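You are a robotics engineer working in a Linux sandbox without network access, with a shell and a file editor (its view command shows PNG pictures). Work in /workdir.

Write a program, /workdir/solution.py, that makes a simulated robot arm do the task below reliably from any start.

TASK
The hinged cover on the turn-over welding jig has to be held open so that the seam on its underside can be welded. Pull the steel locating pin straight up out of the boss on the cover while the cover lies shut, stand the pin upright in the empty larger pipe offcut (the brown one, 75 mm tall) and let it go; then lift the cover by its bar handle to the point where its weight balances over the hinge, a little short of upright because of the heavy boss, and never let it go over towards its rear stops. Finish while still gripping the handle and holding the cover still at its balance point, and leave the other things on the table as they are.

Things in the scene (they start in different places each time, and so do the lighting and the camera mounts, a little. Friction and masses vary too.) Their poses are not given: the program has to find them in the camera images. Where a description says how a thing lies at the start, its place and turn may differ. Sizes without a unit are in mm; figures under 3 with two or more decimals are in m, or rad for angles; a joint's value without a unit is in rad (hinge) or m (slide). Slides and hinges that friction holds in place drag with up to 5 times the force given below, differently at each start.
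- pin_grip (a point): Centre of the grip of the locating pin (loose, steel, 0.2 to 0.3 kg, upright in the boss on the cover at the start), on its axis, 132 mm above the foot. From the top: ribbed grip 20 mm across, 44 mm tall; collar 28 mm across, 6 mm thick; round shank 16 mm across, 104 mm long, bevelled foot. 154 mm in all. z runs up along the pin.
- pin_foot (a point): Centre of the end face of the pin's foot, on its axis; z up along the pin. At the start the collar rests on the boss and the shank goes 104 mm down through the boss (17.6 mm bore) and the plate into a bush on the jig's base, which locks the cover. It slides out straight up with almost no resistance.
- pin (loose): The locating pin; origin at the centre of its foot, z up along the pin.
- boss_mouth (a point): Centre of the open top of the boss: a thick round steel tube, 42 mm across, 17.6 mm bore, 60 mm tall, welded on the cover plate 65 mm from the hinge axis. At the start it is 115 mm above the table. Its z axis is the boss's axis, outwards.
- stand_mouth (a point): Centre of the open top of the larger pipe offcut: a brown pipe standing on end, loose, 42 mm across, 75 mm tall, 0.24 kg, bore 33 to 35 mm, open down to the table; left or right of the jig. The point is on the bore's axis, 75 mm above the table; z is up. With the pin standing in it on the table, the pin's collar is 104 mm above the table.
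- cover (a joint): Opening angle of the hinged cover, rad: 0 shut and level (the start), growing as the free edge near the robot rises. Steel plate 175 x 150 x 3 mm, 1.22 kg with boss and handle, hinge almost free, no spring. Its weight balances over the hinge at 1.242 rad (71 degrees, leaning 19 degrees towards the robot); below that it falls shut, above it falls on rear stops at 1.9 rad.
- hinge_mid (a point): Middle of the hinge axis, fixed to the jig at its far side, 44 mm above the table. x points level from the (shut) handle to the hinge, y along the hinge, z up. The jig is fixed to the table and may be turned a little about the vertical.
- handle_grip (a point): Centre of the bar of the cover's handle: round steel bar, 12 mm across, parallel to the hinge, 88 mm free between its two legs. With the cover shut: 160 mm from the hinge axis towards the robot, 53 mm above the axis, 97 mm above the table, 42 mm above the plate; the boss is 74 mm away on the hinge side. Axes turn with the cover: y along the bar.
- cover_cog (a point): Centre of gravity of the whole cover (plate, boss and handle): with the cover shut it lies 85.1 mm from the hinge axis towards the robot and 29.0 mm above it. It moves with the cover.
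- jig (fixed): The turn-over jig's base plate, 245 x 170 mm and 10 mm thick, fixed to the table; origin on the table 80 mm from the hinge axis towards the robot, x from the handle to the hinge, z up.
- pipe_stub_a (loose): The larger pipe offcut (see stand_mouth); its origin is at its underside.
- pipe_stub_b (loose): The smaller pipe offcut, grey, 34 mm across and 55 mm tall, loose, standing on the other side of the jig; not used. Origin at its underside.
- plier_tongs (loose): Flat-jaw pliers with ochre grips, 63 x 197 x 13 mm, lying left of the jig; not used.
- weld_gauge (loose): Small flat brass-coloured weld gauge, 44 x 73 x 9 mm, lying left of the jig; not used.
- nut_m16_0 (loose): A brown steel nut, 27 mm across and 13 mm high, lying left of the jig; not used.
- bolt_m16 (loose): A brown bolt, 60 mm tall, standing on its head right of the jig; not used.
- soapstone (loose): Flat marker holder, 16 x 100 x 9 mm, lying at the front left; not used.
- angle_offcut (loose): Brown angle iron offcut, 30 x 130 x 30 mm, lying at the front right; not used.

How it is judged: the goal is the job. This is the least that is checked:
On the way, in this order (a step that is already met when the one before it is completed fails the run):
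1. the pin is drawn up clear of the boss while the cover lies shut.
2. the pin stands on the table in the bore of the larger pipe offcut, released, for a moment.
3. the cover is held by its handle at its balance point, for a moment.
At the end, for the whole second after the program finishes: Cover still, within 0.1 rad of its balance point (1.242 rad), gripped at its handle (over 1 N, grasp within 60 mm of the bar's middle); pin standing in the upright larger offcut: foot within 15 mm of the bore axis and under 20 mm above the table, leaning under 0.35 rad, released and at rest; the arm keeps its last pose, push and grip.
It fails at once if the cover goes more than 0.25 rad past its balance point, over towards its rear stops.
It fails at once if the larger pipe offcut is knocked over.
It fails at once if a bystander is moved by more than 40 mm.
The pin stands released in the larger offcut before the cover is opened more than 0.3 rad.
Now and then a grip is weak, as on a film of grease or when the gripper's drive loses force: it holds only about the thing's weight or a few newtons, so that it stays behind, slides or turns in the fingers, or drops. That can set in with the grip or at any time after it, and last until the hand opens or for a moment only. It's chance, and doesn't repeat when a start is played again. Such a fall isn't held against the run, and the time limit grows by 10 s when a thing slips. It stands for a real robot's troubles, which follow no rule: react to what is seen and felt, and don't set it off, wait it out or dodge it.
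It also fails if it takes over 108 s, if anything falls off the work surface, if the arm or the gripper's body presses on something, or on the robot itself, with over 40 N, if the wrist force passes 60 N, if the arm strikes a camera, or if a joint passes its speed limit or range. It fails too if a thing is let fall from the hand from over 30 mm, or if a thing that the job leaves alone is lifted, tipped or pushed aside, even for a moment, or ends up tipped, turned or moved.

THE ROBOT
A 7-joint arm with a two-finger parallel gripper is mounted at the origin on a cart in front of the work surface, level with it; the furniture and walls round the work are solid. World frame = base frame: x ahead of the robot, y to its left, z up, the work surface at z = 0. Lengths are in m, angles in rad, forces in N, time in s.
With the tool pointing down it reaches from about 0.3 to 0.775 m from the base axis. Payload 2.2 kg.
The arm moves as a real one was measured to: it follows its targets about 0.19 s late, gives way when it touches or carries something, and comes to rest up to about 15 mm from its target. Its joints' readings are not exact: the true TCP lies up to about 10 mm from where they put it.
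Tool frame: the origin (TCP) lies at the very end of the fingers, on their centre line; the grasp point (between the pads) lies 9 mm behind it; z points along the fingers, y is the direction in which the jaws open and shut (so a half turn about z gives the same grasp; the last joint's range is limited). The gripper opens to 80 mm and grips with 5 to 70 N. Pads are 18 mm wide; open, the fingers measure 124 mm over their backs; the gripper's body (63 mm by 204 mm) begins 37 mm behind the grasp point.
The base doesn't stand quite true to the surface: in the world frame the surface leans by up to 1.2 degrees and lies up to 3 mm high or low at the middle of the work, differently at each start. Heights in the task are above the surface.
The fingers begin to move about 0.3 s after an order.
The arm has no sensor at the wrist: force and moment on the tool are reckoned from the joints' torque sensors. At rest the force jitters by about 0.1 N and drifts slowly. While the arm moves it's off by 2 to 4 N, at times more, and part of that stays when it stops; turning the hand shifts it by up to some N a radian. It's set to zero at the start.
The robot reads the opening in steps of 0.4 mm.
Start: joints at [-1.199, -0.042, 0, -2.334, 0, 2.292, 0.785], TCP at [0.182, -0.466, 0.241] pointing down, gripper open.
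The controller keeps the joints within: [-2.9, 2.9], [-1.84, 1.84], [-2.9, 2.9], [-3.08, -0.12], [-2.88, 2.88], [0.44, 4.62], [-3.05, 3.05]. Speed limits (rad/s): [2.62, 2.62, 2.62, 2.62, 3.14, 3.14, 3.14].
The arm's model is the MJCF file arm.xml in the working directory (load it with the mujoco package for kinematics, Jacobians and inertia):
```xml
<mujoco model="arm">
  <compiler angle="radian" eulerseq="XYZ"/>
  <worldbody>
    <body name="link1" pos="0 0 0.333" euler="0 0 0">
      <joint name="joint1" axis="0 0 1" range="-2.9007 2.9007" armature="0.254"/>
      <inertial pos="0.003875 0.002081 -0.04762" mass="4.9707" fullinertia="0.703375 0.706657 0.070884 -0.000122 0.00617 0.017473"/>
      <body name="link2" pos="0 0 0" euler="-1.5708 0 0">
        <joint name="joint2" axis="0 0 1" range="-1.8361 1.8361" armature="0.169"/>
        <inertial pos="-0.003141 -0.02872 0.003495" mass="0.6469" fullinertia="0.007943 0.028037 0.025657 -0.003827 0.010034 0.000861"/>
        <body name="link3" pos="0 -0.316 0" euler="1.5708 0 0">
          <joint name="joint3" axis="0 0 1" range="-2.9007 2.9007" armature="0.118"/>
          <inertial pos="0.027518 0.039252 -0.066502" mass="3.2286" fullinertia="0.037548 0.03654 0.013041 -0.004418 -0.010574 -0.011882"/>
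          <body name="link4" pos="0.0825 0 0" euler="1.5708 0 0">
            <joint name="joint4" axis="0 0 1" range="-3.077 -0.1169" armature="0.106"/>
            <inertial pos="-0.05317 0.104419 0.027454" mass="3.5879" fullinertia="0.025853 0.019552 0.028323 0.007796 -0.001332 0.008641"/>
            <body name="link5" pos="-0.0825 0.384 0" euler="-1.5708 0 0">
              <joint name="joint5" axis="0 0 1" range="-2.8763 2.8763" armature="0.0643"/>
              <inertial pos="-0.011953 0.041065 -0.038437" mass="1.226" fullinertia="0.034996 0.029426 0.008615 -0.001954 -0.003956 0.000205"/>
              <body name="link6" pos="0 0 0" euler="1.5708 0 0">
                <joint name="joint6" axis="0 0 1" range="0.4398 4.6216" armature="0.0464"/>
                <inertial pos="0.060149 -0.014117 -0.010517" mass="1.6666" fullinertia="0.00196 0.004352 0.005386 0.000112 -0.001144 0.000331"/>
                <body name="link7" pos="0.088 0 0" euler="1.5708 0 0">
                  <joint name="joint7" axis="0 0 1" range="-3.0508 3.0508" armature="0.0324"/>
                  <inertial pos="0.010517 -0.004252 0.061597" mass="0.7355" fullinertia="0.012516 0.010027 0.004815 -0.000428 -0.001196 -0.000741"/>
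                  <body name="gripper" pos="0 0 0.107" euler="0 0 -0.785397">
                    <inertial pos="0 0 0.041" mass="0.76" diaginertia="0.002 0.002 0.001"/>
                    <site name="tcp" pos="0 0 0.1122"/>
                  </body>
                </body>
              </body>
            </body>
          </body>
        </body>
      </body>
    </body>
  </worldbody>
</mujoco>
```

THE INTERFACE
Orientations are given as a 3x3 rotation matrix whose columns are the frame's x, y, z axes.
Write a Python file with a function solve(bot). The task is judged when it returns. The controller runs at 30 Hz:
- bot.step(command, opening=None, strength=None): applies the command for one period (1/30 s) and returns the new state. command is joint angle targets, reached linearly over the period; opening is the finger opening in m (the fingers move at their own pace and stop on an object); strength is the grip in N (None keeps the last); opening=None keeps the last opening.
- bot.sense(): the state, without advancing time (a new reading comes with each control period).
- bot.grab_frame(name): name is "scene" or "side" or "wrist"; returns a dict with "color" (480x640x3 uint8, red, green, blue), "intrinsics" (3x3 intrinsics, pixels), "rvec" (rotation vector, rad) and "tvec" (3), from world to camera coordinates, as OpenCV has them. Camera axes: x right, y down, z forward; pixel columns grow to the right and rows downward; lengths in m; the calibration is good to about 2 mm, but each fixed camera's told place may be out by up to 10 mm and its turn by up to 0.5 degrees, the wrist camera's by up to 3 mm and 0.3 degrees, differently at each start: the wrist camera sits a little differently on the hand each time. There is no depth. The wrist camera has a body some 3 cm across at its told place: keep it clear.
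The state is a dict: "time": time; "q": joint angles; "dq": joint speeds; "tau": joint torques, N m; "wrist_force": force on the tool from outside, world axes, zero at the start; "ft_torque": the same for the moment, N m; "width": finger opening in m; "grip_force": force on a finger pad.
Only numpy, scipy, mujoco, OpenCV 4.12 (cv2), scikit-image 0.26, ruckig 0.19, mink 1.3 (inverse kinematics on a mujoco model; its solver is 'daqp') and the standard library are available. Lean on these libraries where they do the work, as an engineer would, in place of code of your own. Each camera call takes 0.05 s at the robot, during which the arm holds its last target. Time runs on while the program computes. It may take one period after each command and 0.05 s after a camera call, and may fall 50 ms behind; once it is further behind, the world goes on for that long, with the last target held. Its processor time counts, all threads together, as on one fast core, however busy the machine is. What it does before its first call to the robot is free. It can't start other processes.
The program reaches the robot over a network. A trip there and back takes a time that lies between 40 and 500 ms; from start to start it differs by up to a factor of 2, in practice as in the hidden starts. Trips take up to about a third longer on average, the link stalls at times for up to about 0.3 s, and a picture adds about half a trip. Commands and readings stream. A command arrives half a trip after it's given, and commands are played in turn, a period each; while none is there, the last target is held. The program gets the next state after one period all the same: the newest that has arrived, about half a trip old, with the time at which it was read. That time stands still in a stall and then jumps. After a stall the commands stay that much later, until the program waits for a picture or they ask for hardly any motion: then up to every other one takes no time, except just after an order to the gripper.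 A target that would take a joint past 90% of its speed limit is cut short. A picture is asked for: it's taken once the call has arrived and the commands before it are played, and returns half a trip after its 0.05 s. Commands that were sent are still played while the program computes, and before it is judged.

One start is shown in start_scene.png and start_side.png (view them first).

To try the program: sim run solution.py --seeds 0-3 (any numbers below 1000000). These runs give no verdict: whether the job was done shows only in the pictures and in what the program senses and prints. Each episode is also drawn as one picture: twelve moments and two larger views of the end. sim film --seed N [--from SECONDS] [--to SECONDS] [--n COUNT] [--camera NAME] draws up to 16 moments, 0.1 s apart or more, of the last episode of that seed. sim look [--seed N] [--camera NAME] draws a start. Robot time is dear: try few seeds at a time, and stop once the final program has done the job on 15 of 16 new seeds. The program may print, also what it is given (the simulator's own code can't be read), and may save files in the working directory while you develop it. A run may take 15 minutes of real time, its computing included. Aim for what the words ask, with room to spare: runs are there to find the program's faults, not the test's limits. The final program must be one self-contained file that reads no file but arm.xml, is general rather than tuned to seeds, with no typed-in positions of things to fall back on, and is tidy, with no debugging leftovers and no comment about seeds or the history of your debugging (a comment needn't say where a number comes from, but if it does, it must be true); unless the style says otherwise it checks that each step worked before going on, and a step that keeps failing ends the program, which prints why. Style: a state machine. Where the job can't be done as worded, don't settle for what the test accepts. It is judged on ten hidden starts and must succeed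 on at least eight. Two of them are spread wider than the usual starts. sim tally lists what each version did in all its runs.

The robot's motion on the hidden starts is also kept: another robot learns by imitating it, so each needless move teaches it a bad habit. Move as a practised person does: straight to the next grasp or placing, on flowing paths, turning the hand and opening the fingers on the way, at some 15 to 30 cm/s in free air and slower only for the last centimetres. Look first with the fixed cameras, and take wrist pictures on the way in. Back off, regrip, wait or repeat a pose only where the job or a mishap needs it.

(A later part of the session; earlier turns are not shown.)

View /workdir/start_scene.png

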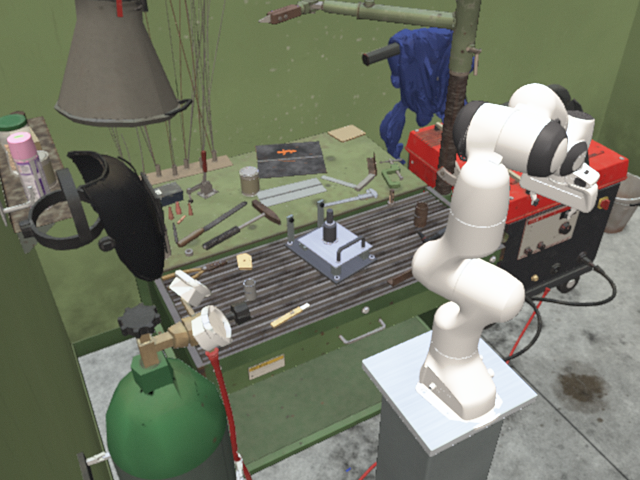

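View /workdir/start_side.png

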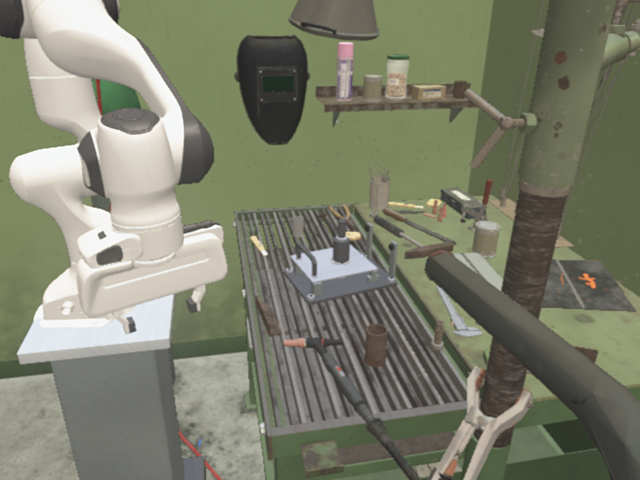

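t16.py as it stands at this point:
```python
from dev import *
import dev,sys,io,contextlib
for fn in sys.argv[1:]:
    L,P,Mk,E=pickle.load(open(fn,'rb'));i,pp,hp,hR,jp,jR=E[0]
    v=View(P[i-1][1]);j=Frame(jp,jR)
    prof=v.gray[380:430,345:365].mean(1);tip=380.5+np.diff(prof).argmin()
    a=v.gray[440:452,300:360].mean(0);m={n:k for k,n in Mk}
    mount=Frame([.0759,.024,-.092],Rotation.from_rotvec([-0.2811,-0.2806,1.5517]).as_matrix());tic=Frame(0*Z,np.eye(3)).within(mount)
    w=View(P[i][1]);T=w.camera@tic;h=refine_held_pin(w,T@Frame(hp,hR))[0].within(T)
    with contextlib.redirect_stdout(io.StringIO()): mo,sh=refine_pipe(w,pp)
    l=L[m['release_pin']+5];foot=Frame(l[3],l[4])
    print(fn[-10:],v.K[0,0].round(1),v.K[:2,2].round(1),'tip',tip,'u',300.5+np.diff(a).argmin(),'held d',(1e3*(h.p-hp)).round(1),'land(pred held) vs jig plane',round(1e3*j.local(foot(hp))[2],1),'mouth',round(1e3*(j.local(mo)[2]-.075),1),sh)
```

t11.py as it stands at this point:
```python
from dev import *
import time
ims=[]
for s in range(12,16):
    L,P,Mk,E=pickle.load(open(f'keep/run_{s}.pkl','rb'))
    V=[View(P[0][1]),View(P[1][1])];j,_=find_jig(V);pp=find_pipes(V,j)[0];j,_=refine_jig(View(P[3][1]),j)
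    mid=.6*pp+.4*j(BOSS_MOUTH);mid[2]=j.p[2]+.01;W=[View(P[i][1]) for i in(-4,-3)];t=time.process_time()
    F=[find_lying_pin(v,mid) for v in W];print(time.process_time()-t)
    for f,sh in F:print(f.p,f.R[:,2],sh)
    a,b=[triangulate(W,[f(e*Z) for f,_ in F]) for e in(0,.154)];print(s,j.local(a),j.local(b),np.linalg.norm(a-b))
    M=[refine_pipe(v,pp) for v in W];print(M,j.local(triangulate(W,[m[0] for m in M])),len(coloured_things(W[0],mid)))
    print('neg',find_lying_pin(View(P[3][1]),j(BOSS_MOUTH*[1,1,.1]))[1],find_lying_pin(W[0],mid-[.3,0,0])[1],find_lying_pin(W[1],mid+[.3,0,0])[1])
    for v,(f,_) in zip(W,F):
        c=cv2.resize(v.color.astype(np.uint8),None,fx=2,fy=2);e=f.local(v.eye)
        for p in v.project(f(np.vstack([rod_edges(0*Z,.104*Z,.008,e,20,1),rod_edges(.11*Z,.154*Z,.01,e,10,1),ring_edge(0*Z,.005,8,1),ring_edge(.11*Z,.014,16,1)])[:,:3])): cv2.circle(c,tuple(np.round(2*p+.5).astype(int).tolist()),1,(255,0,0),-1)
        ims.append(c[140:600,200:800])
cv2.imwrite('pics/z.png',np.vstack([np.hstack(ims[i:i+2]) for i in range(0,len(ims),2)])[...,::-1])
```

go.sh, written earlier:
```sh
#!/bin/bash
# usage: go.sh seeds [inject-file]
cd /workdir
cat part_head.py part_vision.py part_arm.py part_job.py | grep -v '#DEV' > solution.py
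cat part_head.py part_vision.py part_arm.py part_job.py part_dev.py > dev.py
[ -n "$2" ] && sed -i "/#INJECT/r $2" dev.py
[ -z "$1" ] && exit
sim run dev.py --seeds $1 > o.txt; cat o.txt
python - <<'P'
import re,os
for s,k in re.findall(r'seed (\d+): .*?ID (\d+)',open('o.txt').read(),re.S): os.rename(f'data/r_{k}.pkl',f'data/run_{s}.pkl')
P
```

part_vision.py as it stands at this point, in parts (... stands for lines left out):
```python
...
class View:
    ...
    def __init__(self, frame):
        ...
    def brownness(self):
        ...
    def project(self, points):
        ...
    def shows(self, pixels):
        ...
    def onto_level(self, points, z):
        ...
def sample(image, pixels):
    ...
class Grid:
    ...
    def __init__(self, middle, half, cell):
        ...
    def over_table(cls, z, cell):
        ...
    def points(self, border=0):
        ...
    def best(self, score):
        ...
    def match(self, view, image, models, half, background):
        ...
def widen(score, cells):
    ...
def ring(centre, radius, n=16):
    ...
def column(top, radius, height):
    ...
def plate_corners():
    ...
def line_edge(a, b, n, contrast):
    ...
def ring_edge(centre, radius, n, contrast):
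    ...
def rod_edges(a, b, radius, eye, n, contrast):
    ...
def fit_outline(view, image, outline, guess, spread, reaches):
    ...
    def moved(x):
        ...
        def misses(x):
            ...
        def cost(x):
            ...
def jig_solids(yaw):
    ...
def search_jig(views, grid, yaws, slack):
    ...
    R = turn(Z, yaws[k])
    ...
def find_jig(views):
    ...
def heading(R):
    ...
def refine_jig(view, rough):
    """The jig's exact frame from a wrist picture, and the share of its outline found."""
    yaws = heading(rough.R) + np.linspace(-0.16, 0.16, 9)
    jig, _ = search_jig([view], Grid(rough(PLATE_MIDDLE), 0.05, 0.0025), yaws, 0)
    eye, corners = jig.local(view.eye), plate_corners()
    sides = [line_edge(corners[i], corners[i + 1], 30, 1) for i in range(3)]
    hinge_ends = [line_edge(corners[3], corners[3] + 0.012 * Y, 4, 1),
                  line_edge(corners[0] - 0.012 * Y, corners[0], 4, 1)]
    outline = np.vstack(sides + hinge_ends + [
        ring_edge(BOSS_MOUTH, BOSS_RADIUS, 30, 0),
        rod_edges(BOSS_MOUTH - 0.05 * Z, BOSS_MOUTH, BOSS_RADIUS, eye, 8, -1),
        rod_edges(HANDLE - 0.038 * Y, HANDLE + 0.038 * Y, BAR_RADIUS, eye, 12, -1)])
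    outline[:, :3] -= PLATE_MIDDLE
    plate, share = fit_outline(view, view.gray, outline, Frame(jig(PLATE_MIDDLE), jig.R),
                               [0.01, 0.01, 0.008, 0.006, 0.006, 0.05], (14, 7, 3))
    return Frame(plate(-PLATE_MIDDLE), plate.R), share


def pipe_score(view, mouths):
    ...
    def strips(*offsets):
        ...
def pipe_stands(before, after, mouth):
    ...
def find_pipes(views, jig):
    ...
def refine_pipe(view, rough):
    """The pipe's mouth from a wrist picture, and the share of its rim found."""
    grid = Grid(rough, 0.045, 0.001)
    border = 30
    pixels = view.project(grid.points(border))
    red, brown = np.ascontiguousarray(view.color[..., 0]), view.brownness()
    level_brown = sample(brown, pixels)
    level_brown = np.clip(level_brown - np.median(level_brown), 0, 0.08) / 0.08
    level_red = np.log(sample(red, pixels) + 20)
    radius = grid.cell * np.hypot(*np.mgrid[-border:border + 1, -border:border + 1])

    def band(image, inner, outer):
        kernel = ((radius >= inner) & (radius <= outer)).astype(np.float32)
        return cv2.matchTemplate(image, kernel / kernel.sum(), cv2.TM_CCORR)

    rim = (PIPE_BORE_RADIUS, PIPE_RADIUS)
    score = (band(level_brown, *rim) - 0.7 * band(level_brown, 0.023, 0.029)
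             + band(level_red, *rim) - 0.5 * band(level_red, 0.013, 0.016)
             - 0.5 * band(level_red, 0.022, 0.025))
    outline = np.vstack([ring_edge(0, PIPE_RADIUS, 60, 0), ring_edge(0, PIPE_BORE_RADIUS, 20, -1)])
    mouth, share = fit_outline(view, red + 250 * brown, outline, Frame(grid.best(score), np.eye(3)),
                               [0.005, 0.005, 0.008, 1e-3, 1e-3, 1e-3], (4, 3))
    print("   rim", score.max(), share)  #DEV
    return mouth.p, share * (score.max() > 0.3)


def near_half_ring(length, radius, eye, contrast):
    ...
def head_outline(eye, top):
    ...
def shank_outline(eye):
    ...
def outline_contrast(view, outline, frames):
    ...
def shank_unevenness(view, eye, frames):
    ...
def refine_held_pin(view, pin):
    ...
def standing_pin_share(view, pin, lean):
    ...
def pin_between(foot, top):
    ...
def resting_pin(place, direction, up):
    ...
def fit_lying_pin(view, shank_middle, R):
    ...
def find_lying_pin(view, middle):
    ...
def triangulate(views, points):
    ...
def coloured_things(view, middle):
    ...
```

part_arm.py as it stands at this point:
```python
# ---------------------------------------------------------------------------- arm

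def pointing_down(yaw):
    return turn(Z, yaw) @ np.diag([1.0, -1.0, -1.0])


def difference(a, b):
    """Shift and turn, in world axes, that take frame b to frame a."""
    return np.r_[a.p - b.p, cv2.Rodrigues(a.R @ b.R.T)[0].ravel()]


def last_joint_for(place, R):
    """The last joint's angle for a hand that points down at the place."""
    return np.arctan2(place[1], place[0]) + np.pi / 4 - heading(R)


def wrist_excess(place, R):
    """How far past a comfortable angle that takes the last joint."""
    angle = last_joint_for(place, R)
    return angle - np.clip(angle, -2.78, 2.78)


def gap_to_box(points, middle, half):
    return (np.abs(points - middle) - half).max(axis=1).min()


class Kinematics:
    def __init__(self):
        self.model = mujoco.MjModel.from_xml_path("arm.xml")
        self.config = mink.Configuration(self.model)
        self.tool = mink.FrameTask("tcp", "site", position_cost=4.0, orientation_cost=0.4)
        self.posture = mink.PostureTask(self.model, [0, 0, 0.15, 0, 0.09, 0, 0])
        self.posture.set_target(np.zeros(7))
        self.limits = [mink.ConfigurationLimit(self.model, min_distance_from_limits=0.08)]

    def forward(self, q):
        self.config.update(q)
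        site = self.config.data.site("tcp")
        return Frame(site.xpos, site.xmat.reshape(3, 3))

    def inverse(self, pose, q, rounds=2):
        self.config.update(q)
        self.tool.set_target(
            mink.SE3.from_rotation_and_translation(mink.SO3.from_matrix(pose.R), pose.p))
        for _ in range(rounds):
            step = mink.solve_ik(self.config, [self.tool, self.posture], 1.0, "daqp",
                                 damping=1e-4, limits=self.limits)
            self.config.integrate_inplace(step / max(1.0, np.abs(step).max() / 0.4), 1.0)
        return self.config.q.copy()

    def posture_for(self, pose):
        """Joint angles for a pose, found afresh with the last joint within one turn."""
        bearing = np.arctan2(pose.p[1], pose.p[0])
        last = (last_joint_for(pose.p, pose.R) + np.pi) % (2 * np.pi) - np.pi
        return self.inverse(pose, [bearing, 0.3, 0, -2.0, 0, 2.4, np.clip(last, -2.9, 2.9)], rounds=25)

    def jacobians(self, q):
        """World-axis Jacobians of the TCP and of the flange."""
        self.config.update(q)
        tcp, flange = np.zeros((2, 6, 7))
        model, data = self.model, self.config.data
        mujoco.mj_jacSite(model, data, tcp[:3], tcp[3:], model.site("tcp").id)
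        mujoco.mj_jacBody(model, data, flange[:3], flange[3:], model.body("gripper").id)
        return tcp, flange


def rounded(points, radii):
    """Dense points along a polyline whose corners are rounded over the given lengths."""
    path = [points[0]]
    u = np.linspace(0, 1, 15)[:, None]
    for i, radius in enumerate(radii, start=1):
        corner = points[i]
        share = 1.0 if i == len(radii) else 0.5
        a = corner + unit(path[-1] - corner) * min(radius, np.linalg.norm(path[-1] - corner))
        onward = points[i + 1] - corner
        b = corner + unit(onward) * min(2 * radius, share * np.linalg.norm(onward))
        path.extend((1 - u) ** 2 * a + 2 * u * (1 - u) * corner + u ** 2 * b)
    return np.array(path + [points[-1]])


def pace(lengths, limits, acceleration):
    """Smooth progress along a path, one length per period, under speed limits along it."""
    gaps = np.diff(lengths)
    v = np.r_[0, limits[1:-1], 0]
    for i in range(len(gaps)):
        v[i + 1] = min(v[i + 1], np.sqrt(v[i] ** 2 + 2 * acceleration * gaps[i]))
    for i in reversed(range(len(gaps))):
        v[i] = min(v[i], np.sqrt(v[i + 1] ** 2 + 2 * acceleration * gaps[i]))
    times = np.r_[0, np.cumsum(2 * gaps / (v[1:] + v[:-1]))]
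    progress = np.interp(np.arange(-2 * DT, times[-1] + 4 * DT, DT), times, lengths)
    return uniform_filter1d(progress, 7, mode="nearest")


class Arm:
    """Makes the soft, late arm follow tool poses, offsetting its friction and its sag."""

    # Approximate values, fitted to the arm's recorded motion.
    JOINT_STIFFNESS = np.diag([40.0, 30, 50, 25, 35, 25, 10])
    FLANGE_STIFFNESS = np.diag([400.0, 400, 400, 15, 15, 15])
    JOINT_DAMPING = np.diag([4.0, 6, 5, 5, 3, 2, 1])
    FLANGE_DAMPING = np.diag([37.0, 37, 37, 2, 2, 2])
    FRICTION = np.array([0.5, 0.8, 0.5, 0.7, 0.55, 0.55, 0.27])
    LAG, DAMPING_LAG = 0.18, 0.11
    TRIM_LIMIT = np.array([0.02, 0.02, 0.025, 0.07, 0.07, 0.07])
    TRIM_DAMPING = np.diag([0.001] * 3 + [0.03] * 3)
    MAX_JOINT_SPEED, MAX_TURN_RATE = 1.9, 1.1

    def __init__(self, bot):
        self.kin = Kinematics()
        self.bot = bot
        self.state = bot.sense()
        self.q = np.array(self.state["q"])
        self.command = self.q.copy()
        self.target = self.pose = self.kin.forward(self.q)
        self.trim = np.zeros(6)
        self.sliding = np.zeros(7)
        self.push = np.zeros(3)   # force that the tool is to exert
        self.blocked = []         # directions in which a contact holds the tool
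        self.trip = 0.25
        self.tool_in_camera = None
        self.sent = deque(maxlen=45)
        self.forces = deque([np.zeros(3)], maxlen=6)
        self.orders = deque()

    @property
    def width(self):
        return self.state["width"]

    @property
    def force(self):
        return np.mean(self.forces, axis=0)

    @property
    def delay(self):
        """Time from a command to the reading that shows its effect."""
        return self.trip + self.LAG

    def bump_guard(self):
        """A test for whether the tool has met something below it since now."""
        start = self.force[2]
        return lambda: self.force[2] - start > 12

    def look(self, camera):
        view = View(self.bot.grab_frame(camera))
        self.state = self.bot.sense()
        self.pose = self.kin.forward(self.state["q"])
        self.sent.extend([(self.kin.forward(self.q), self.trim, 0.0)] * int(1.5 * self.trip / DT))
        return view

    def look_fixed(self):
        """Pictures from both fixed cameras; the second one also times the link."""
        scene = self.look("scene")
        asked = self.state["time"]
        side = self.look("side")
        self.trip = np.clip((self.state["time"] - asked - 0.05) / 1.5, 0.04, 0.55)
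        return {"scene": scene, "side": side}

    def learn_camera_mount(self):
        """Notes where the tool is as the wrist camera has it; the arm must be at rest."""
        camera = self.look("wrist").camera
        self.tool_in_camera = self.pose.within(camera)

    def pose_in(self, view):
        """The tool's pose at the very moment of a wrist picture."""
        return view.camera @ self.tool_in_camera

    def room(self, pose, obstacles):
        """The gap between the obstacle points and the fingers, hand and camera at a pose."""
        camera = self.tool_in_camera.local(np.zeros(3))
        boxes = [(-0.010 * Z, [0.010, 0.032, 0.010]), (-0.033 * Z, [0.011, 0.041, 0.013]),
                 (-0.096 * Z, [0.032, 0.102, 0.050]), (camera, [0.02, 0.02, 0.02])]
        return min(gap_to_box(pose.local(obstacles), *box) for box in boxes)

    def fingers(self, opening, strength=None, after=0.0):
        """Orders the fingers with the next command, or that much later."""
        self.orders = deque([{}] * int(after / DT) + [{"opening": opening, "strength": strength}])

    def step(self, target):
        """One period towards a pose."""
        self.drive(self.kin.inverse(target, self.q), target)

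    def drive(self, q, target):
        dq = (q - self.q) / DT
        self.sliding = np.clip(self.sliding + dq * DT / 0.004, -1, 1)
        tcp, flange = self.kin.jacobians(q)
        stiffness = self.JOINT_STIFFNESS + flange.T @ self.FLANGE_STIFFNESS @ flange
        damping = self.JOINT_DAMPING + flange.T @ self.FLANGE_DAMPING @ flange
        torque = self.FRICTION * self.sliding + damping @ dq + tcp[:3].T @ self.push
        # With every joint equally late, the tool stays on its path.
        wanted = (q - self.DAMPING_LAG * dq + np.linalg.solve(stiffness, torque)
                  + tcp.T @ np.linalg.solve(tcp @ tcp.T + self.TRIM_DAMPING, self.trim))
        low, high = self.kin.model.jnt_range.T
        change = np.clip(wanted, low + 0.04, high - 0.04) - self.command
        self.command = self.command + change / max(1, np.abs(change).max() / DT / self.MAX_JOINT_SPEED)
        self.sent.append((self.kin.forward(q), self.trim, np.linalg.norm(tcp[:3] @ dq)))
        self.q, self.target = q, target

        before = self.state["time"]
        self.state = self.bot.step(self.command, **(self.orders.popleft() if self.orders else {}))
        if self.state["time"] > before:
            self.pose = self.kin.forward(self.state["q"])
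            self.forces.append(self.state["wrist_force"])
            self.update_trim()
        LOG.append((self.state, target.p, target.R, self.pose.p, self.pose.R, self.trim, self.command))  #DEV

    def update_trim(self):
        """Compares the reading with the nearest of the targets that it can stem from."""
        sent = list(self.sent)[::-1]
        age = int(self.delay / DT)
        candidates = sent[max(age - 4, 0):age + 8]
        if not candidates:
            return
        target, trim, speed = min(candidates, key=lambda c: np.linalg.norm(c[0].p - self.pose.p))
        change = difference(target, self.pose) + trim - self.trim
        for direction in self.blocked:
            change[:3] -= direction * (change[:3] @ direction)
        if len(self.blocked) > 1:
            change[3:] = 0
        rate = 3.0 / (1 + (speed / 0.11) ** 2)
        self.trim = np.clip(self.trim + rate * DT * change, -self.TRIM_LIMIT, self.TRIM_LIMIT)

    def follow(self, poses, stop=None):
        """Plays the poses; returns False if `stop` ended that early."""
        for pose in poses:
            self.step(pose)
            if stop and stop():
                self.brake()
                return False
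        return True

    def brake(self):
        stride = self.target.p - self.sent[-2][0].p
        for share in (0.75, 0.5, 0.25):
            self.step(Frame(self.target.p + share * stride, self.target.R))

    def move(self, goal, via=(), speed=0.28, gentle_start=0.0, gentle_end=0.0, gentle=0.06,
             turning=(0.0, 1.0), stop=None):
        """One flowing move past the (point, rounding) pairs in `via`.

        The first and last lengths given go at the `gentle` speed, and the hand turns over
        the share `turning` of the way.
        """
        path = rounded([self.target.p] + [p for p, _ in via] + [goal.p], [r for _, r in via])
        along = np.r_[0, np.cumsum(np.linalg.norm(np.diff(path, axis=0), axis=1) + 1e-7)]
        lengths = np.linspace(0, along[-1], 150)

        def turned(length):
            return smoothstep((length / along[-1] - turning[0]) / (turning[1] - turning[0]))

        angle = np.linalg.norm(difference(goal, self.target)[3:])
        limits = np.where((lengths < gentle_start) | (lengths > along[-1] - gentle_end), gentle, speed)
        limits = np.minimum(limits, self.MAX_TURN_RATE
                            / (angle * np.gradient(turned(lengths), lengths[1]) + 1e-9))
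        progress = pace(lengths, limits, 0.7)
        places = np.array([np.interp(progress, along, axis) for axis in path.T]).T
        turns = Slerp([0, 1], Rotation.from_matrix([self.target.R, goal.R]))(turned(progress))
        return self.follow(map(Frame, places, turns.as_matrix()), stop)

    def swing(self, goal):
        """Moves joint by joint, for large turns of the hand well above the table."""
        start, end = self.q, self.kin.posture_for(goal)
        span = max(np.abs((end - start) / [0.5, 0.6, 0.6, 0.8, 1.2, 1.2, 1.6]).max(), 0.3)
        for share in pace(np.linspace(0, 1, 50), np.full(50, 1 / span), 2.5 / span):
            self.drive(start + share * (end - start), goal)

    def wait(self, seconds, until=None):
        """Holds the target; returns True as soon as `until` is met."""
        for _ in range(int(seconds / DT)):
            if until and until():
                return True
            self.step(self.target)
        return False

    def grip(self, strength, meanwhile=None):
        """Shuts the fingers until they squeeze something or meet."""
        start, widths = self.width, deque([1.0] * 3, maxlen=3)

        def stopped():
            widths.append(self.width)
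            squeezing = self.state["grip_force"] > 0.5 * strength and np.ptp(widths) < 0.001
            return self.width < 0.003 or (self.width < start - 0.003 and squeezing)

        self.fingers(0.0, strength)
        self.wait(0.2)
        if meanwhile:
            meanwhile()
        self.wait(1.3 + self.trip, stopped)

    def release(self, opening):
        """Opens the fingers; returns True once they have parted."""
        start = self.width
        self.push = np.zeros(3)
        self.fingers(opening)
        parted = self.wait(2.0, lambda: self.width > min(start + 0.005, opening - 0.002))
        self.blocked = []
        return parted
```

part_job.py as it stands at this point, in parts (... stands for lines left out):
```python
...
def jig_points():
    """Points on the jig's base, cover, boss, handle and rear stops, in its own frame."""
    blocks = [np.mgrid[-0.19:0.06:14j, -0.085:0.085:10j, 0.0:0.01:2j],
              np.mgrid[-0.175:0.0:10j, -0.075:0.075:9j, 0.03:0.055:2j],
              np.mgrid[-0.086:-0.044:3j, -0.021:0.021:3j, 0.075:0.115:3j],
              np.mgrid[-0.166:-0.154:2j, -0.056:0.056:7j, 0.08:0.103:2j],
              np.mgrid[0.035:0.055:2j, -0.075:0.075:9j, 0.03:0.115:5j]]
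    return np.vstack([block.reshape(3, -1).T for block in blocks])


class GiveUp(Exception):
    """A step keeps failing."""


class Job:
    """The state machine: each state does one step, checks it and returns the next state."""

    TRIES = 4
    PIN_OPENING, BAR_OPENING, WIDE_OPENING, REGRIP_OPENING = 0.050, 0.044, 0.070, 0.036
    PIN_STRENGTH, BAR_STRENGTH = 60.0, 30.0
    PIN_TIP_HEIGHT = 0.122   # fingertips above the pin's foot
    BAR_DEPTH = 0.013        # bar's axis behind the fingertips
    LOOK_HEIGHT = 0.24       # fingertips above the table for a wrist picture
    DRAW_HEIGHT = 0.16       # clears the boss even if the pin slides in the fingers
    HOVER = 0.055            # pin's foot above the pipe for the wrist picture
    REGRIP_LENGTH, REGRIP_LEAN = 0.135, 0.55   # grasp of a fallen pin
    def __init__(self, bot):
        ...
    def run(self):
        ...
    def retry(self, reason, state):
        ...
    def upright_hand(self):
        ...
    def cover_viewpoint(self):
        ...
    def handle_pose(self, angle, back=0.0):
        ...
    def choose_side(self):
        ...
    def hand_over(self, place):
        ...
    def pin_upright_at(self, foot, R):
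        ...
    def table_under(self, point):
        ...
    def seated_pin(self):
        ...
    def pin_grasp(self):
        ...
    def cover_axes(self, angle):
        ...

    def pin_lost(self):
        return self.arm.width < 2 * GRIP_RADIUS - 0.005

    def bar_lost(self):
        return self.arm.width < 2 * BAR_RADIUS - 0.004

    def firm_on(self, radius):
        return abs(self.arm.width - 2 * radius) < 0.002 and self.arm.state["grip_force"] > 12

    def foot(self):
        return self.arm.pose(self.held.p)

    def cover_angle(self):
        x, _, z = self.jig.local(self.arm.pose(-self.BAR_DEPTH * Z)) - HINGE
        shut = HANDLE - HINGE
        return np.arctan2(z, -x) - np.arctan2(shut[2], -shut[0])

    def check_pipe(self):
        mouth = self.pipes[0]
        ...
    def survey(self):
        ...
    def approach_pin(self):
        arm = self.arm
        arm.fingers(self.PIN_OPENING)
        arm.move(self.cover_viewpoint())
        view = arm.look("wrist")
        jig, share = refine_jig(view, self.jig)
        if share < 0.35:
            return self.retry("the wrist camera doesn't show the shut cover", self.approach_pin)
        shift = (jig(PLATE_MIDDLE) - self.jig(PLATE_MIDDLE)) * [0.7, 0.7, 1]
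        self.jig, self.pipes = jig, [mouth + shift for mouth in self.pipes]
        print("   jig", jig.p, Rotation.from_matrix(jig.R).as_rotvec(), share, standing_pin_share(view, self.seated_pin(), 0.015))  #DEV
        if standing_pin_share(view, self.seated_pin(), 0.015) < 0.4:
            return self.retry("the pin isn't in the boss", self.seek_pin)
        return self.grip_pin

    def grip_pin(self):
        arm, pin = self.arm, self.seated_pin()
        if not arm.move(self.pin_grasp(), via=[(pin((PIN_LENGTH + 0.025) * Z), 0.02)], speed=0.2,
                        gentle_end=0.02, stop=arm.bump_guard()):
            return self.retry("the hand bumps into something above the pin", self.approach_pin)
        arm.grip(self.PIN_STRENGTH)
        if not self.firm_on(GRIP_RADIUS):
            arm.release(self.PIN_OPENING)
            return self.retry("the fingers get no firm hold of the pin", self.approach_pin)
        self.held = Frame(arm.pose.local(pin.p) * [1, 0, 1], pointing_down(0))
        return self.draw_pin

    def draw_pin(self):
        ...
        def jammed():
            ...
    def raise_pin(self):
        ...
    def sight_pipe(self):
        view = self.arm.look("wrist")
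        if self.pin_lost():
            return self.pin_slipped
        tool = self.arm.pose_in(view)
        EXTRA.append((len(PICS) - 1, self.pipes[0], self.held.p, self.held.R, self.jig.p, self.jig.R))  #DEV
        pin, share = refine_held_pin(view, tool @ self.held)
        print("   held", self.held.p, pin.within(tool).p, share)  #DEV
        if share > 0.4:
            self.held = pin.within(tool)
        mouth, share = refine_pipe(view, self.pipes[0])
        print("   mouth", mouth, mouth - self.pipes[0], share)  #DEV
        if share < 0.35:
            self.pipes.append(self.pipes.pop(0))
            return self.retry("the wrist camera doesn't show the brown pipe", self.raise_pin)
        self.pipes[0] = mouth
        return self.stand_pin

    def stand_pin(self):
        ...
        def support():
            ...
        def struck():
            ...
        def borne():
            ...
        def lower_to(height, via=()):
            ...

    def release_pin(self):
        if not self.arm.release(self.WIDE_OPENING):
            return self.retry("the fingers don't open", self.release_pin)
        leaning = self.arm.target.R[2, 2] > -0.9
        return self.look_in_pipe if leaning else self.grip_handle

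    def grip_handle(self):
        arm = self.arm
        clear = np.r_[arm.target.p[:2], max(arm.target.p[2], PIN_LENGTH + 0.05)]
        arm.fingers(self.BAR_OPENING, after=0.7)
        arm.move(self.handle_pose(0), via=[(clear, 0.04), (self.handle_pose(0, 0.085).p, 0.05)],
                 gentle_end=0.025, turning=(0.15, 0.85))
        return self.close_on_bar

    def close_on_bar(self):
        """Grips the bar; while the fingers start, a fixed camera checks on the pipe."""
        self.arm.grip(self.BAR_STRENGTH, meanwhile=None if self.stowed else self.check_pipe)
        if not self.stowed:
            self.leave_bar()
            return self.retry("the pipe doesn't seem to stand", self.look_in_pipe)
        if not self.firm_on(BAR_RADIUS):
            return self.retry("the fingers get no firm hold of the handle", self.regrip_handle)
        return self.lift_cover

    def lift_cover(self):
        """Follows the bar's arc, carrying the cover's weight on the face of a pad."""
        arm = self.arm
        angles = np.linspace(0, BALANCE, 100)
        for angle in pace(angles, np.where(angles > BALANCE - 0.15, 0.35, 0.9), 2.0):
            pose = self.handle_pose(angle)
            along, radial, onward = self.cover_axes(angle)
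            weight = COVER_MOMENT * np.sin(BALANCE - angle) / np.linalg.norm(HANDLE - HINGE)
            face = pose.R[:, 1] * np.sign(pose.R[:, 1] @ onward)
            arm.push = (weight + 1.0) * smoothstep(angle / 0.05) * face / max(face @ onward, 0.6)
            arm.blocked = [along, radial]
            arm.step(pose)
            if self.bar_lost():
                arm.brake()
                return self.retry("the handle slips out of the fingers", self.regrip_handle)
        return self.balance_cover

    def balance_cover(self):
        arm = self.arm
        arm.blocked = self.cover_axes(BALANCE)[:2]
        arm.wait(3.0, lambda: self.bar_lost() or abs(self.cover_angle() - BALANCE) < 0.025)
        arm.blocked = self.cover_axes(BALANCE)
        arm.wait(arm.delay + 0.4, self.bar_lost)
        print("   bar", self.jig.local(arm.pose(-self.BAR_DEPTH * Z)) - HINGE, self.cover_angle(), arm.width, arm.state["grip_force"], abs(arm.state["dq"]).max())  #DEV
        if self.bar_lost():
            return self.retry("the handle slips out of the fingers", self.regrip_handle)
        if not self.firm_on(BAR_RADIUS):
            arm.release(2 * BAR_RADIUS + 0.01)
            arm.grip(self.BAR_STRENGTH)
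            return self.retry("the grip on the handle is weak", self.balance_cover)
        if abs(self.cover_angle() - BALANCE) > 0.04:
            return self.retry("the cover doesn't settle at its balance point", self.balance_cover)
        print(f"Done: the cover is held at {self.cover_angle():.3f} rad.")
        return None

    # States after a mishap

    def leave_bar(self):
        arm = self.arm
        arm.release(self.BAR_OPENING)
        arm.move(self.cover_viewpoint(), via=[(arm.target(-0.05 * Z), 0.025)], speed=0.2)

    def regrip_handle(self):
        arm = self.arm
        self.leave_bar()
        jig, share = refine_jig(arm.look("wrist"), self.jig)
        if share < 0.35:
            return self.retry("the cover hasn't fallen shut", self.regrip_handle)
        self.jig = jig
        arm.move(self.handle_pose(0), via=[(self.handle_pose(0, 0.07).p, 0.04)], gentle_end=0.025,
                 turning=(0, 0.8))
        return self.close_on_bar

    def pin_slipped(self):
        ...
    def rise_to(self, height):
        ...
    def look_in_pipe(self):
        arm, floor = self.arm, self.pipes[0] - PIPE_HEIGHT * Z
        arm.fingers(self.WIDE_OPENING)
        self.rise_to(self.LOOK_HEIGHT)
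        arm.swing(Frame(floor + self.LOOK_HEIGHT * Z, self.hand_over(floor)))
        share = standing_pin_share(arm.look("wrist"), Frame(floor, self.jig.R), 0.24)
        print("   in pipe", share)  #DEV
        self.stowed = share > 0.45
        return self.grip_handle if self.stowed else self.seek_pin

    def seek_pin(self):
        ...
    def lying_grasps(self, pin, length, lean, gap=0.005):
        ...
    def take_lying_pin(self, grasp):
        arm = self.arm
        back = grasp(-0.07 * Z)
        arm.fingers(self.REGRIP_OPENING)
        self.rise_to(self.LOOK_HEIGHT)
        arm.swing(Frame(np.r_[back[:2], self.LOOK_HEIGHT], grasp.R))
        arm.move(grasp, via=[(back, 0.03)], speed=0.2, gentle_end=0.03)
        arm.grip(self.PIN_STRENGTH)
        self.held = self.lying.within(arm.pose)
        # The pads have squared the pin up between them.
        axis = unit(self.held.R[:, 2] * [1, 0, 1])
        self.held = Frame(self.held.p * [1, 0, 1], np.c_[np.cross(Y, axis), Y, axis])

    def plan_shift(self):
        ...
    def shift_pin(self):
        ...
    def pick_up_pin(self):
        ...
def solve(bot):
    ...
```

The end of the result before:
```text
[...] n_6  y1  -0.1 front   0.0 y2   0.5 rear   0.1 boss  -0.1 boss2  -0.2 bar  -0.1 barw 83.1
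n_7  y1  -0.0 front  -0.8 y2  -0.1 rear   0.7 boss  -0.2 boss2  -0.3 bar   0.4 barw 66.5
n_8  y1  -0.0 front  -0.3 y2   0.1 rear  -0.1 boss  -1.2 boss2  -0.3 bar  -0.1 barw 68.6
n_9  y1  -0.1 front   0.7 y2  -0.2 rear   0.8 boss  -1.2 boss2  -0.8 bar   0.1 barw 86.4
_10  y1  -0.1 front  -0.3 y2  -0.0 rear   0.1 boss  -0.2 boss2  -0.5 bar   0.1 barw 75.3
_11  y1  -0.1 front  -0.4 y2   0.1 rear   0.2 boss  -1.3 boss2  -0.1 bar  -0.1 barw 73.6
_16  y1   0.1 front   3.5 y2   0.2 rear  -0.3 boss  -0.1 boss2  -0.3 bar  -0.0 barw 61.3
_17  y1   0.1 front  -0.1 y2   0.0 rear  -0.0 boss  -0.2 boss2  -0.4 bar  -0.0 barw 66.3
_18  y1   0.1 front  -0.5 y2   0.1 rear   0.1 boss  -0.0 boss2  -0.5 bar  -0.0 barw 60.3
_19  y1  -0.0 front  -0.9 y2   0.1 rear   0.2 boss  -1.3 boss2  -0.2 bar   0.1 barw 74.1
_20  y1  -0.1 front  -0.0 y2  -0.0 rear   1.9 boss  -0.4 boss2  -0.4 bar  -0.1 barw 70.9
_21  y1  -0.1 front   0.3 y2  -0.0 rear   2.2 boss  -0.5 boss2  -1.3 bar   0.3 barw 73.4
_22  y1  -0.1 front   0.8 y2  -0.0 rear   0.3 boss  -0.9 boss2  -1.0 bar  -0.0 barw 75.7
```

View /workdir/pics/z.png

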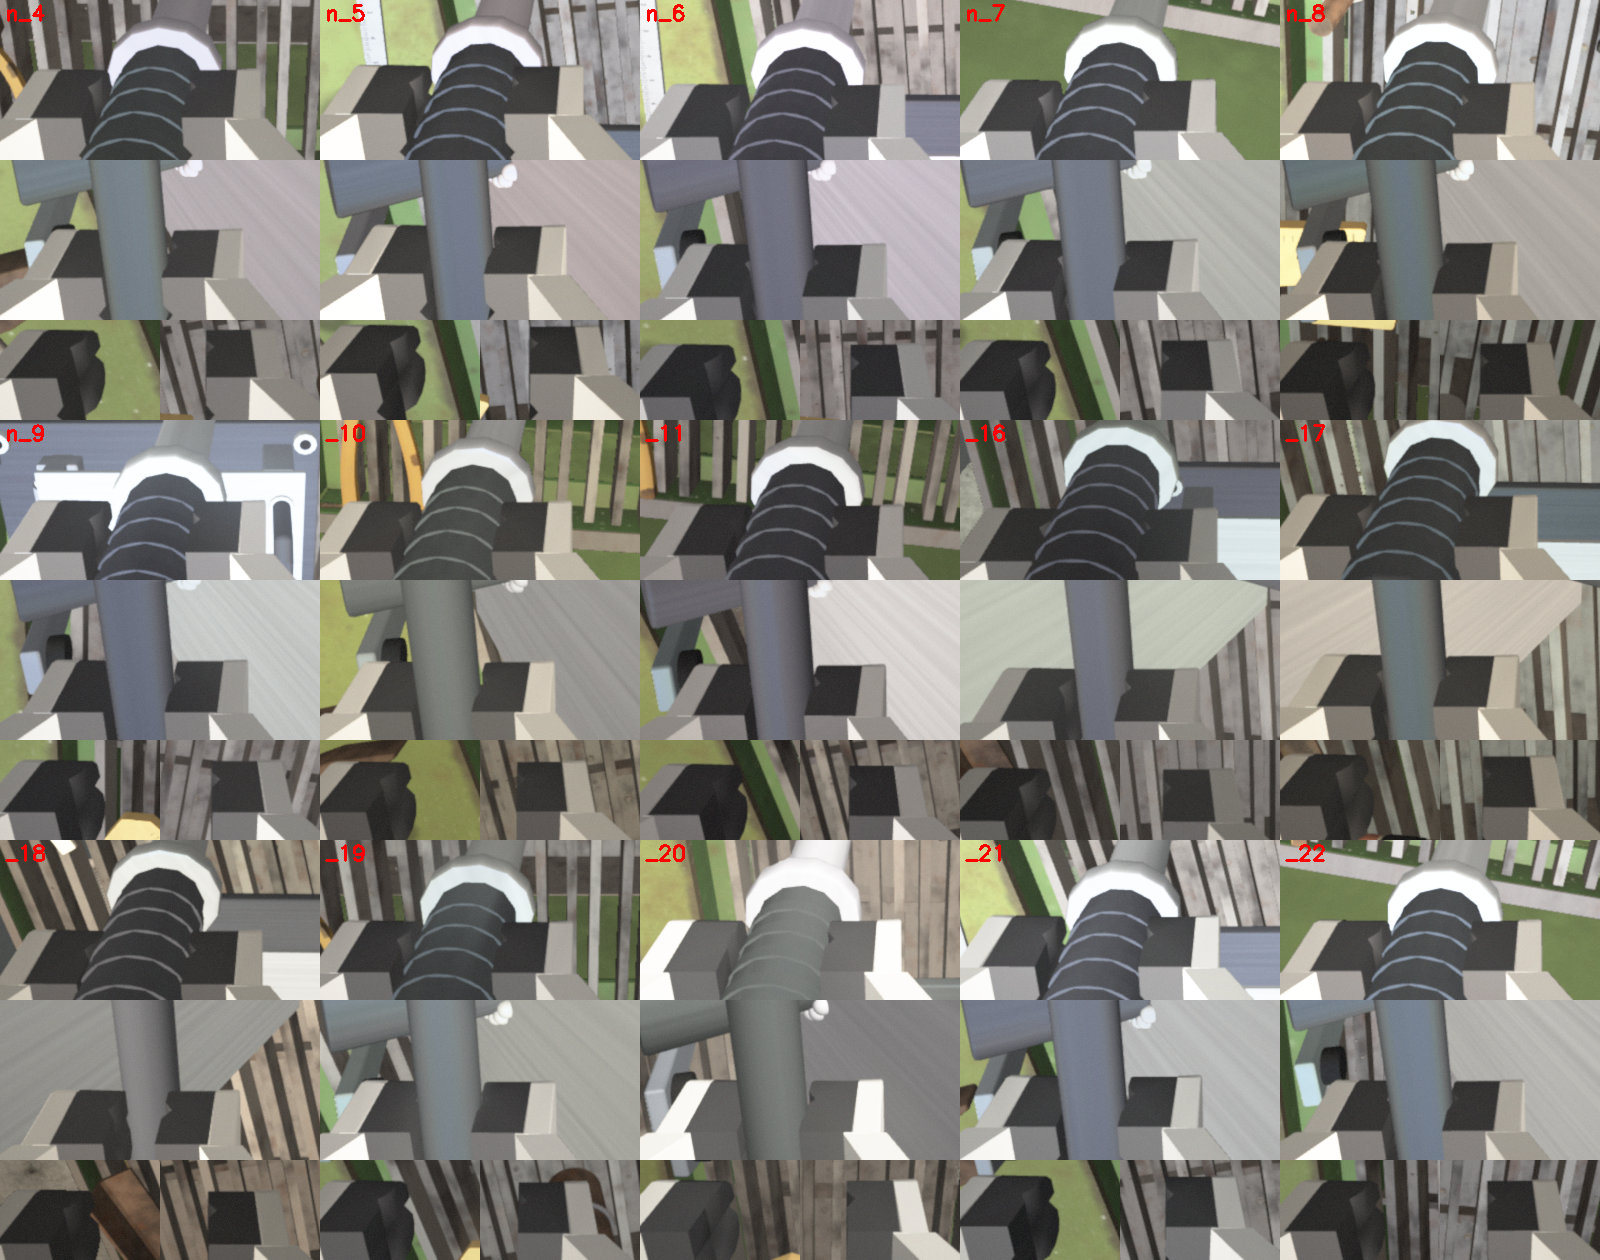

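```bash
cd /workdir; cat > t18.py <<'E'
from dev import *
import dev,sys,time
mount=Frame([.0759,.024,-.092],Rotation.from_rotvec([-0.2811,-0.2806,1.5517]).as_matrix());tic=Frame(0*Z,np.eye(3)).within(mount)
D=[]
for fn in sys.argv[1:]:
    L,P,Mk,E=pickle.load(open(fn,'rb'));i,pp,hp,hR,jp,jR=E[0]
    w=View(P[i][1]);T=w.camera@tic;h=refine_held_pin(w,T@Frame(hp,hR))[0].within(T)
    D.append((View(P[i-1][1]),Frame(jp,jR),(h.p-hp)[2]))
def ref(view,jig,tilt,reaches,pin,fs=1):
    eye,c=jig.local(view.eye),plate_corners()
    ends=[line_edge(a,a+unit(b-a)*.013,10,1) for a,b in((c[1],c[2]),(c[3],c[0]))]+[line_edge(b-unit(b-a)*.013,b,10,1) for a,b in((c[1],c[2]),(c[3],c[0]))]
    o=[line_edge(c[0],c[1],30,1),line_edge(c[2],c[3],30,1),*ends,ring_edge(BOSS_MOUTH,.0208,24,0),rod_edges(BOSS_MOUTH-.05*Z,BOSS_MOUTH,.0208,eye,8,-1),rod_edges(HANDLE-.038*Y,HANDLE+.038*Y,.006,eye,10,-1)]
    if pin:
        h=head_outline(eye-SEATED_FOOT,PIN_LENGTH);h[:,:3]+=SEATED_FOOT;o.append(h)
    o=np.vstack(o);o[:,:3]-=PLATE_MIDDLE;K=view.K.copy();view.K=K@np.diag([fs,fs,1])
    f,sh=fit_outline(view,view.gray,o,Frame(jig(PLATE_MIDDLE)+[.001,.001,-.004],turn(Z,heading(jig.R))),[.01,.01,.01,tilt,tilt,.05],reaches);view.K=K
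    return Frame(f(-PLATE_MIDDLE),f.R),sh
np.set_printoptions(precision=1)
print('old',np.array([1e3*d for v,j,d in D]))
for a in ((.006,(14,7,3),0),(.015,(14,7,3),0),(.03,(14,7,5,3),0),(.015,(14,7,5,3),1),(.015,(14,7,5,3),0,.98),(.015,(14,7,5,3),0,1.02)):
    R=[ref(v,j,*a) for v,j,d in D];e=np.array([1e3*(d+(f(BOSS_MOUTH)-j(BOSS_MOUTH))[2]) for (f,_),(v,j,d) in zip(R,D)])
    print(a,e,e.std().round(2));print('    sh',np.array([100*s for _,s in R]).round());print('    dtilt',np.array([1e3*difference(f,j)[3:5] for (f,_),(v,j,d) in zip(R,D)]).T.round())
E
python t18.py keep/run_{4,5,6,7,8,9,10,11}.pkl data/run_{16,17,18,19,20,21,22}.pkl
```

```text
old [-0.9  0.1 -2.2  1.2 -2.3 -4.2 -0.  -0.8  2.3 -0.2  0.7 -0.3 -6.  -6.  -1.8]
(0.006, (14, 7, 3), 0) [-1.   0.1 -2.2  1.2 -2.4 -3.6 -0.2 -0.8  2.1 -0.2  0.6 -0.5 -4.9 -5.1 -1.7] 2.02
    sh [85. 89. 69. 82. 82. 68. 86. 86. 83. 79. 82. 81. 79. 83. 84.]
    dtilt [[  2.   3.   4.   1.   2. -10.   2.   1.  -3.  -2.  -3.   1. -10.  -9.  -1.]
 [ -2.  -2.  -1.  -7.  -1.  -1.  -4.  -5.   3.   2.   1.  -4.  -5.   1.  -1.]]
(0.015, (14, 7, 3), 0) [-0.9  0.  -2.2  1.1 -2.4 -3.5 -0.2 -0.8  2.1 -0.2  0.7 -0.5 -4.8 -5.  -1.6] 1.97
    sh [86. 89. 69. 81. 83. 71. 87. 84. 83. 79. 80. 82. 78. 83. 84.]
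    dtilt [[  0.   4.   2.   3.   0. -15.   1.  -2.  -6.  -2.  -3.   1. -13. -13.  -4.]
 [ -1.  -3.  -0.  -9.  -2.   1.  -3.  -6.   2.   0.  -4.  -7.  -8.   4.   0.]]
(0.03, (14, 7, 5, 3), 0) [-0.9  0.  -2.1  1.1 -2.4 -3.5 -0.2 -0.8  2.  -0.2  0.7 -0.5 -4.8 -5.  -1.5] 1.97
    sh [86. 89. 69. 81. 82. 71. 87. 85. 83. 79. 80. 81. 79. 82. 83.]
    dtilt [[ -0.   4.   2.   3.  -0. -16.   0.  -2.  -6.  -2.  -3.   0. -14. -13.  -5.]
 [ -1.  -3.  -0. -10.  -2.   1.  -2.  -6.   2.  -0.  -4.  -8.  -8.   4.   0.]]
(0.015, (14, 7, 5, 3), 1) [-0.9  0.1 -2.1  1.2 -2.3 -3.4 -0.1 -0.6  2.2  0.   1.  -0.4 -4.8 -4.9 -1.5] 2.01
    sh [86. 90. 76. 84. 85. 76. 88. 87. 85. 78. 81. 81. 74. 83. 86.]
    dtilt [[ -2.   1.  -0.   0.  -3. -18.  -2.  -4.  -4.   2.  -0.  -2. -13. -16.  -7.]
 [ -0.  -2.   1.  -7.  -1.   1.  -2.  -4.  -3.  -3. -10.  -6.  -6.   6.  -0.]]
(0.015, (14, 7, 5, 3), 0, 0.98) [ 3.8  4.8  2.5  6.   2.6  1.2  4.6  4.1  7.1  5.   5.9  4.5  0.3 -0.   3.3] 2.02
    sh [84. 89. 68. 82. 81. 69. 88. 87. 83. 79. 81. 81. 77. 82. 82.]
    dtilt [[  1.   4.   2.   3.   2. -14.   1.  -0.  -8.  -4.  -4.   2. -11. -11.  -2.]
 [ -3.  -3.  -3. -10.  -2.   0.  -3.  -7.   2.   0.  -3.  -8.  -9.   2.  -1.]]
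(0.015, (14, 7, 5, 3), 0, 1.02) [-5.8 -4.9 -6.8 -3.8 -7.3 -8.2 -5.  -5.8 -3.  -5.3 -4.5 -5.5 -9.9 -9.9 -6.6] 1.95
    sh [86. 89. 70. 82. 82. 70. 87. 86. 82. 80. 81. 82. 79. 84. 84.]
    dtilt [[ -1.   3.   2.   2.  -1. -16.  -0.  -2.  -3.   0.  -1.  -0. -15. -15.  -6.]
 [  1.  -2.  -0.  -8.  -1.   2.  -1.  -4.   2.  -0.  -4.  -5.  -7.   6.   2.]]
```

```bash
cd /workdir; python - <<'E'
s=open('part_vision.py').read()
a=s.index("    sides = [line_edge");b=s.index("        ring_edge(BOSS_MOUTH, BOSS")
s=s[:a]+'''    sides = [line_edge(corners[i], corners[i + 1], 30, 1) for i in (0, 2)]
    # The handle and the hinge hide the plate's other two edges, but for their ends.
    for a, b in (corners[[1, 2]], corners[[3, 0]]):
        end = 0.013 * unit(b - a)
        sides += [line_edge(a, a + end, 10, 1), line_edge(b - end, b, 10, 1)]
    outline = np.vstack(sides + [
'''+s[b:]
s=s.replace("0.008, 0.006, 0.006, 0.05]","0.008, 0.004, 0.004, 0.05]")
s=s.replace("ring_edge(0, PIPE_RADIUS, 60, 0)","ring_edge(0, PIPE_RADIUS, 60, 1)").replace("red + 250 * brown","red + 600 * brown").replace("[0.005, 0.005, 0.008, 1e-3","[0.005, 0.005, 0.003, 1e-3")
open('part_vision.py','w').write(s)

s=open('part_arm.py').read()
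a=s.index("        start, widths = self.width");b=s.index("        self.fingers(0.0, strength)")
s=s[:a]+'''        widths = {}

        def stopped():
            widths[self.state["time"]] = self.width
            recent = list(widths.values())[-3:]
            steady = len(recent) == 3 and np.ptp(recent) < 0.001
            return self.width < 0.003 or (steady and self.state["grip_force"] > 0.5)

'''+s[b:]
open('part_arm.py','w').write(s)

s=open('part_job.py').read()
s=s.replace("BAR_DEPTH = 0.013 ","BAR_DEPTH = 0.011 ")
s=s.replace("return self.arm.width < 2 * BAR_RADIUS - 0.004","return self.arm.width < 0.004")
s=s.replace('''    def firm_on(self, radius):
        return abs(self.arm.width - 2 * radius) < 0.002 and self.arm.state["grip_force"] > 12
''','''    def firm_on(self, radius, strength):
        return (radius < self.arm.width < 2 * radius + 0.002
                and self.arm.state["grip_force"] > 0.6 * strength)
''')
a=s.index("        arm.grip(self.PIN_STRENGTH)\n        if not self.firm_on");b=s.index("        self.held = Frame(arm.pose.local(pin.p)")
s=s[:a]+'''        return self.close_on_pin

    def close_on_pin(self):
        arm, pin = self.arm, self.seated_pin()
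        arm.grip(self.PIN_STRENGTH)
        if self.pin_lost():
            arm.release(self.PIN_OPENING)
            return self.retry("the fingers miss the pin", self.approach_pin)
        if not self.firm_on(GRIP_RADIUS, self.PIN_STRENGTH):
            arm.release(self.PIN_OPENING)
            return self.retry("the grip on the pin is weak", self.close_on_pin)
'''+s[b:]
s=s.replace("self.grip_pin","self.reach_pin").replace("def grip_pin","def reach_pin").replace("self.grip_handle","self.reach_handle").replace("def grip_handle","def reach_handle")
s=s.replace('''        if not self.firm_on(BAR_RADIUS):
            return self.retry("the fingers get no firm hold of the handle", self.regrip_handle)
''','''        if self.bar_lost():
            return self.retry("the fingers miss the handle", self.find_handle)
        if not self.firm_on(BAR_RADIUS, self.BAR_STRENGTH):
            self.arm.release(self.BAR_OPENING)
            return self.retry("the grip on the handle is weak", self.close_on_bar)
''').replace("self.firm_on(BAR_RADIUS):","self.firm_on(BAR_RADIUS, self.BAR_STRENGTH):")
s=s.replace('fingers", self.regrip_handle)','fingers", self.follow_cover_down)').replace("regrip_handle","find_handle").replace("the cover hasn't fallen shut","the wrist camera doesn't show the shut cover")
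s=s.replace('''    def leave_bar(self):
''','''    def follow_cover_down(self):
        """Back along the arc, which also sets the cover down if it still hangs on a finger."""
        arm = self.arm
        arm.release(0.06)
        start = self.cover_angle(arm.target)
        travel = np.linspace(0, max(start, 0.01), 100)
        travel = pace(travel, np.where(start - travel < 0.3, 0.35, 0.9), 2.0)
        arm.follow(map(self.handle_pose, np.maximum(start - travel, 0)))
        return self.close_on_bar

    def leave_bar(self):
''')
s=s.replace("def cover_angle(self):\n        x, _, z = self.jig.local(self.arm.pose(","def cover_angle(self, tool):\n        x, _, z = self.jig.local(tool(").replace("self.cover_angle()","self.cover_angle(arm.pose)")
s=s.replace('''        if share > 0.4:
            self.held = pin.within(tool)
''','''        if share > 0.35:
            # A pin that sits a little high or low in the fingers shows by how much the
            # jig's height was misjudged; one that sits much lower has slid.
            lower = (pin.within(tool).p - self.held.p)[2]
            if -0.009 < lower < 0.003:
                self.jig.p[2] -= 0.8 * lower
            self.held = pin.within(tool)
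''').replace("        if share < 0.35:\n            self.pipes.append","        if share < 0.3:\n            self.pipes.append")
open('part_job.py','w').write(s)
E
./go.sh; python t16.py keep/run_{4,5,6,7,8,9,10,11}.pkl data/run_{16,17,18,19,20,21,22}.pkl | sed 's/519.*land/land/'; python t11.py | grep array
```

```text
/run_4.pkl land(pred held) vs jig plane 3.5 mouth 4.5 0.75
/run_5.pkl land(pred held) vs jig plane -4.8 mouth -2.7 0.8375
/run_6.pkl land(pred held) vs jig plane -3.6 mouth -3.6 0.775
/run_7.pkl land(pred held) vs jig plane 4.9 mouth 4.5 0.725
/run_8.pkl land(pred held) vs jig plane -3.9 mouth -2.7 0.875
/run_9.pkl land(pred held) vs jig plane -0.3 mouth -0.2 0.775
run_10.pkl land(pred held) vs jig plane 6.1 mouth 6.6 0.75
run_11.pkl land(pred held) vs jig plane 2.8 mouth 3.2 0.675
run_16.pkl land(pred held) vs jig plane 2.8 mouth 4.5 0.8125
run_17.pkl land(pred held) vs jig plane 3.6 mouth 4.7 0.7625
run_18.pkl land(pred held) vs jig plane 2.5 mouth 3.0 0.7
run_19.pkl land(pred held) vs jig plane 2.4 mouth 3.0 0.825
run_20.pkl land(pred held) vs jig plane 2.6 mouth 2.4 0.6875
run_21.pkl land(pred held) vs jig plane 0.7 mouth 1.6 0.7125
run_22.pkl land(pred held) vs jig plane 5.6 mouth 7.8 0.75
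[(array([0.5013, 0.27  , 0.0783]), np.float64(0.95)), (array([0.5019, 0.2686, 0.0765]), np.float64(0.975))] [-0.1728  0.2144  0.0722] 390
[(array([0.5412, 0.4029, 0.079 ]), np.float64(0.9875)), (array([0.5415, 0.4013, 0.0782]), np.float64(1.0))] [-0.1694  0.3629  0.076 ] 508
[(array([0.5528, 0.2696, 0.0768]), np.float64(0.9875)), (array([0.5538, 0.2673, 0.0766]), np.float64(1.0))] [-0.0576  0.2966  0.0715] 316
[(array([0.613 , 0.2479, 0.0823]), np.float64(0.975)), (array([0.615 , 0.2465, 0.0807]), np.float64(1.0))] [-0.0994  0.2244  0.0707] 639
```

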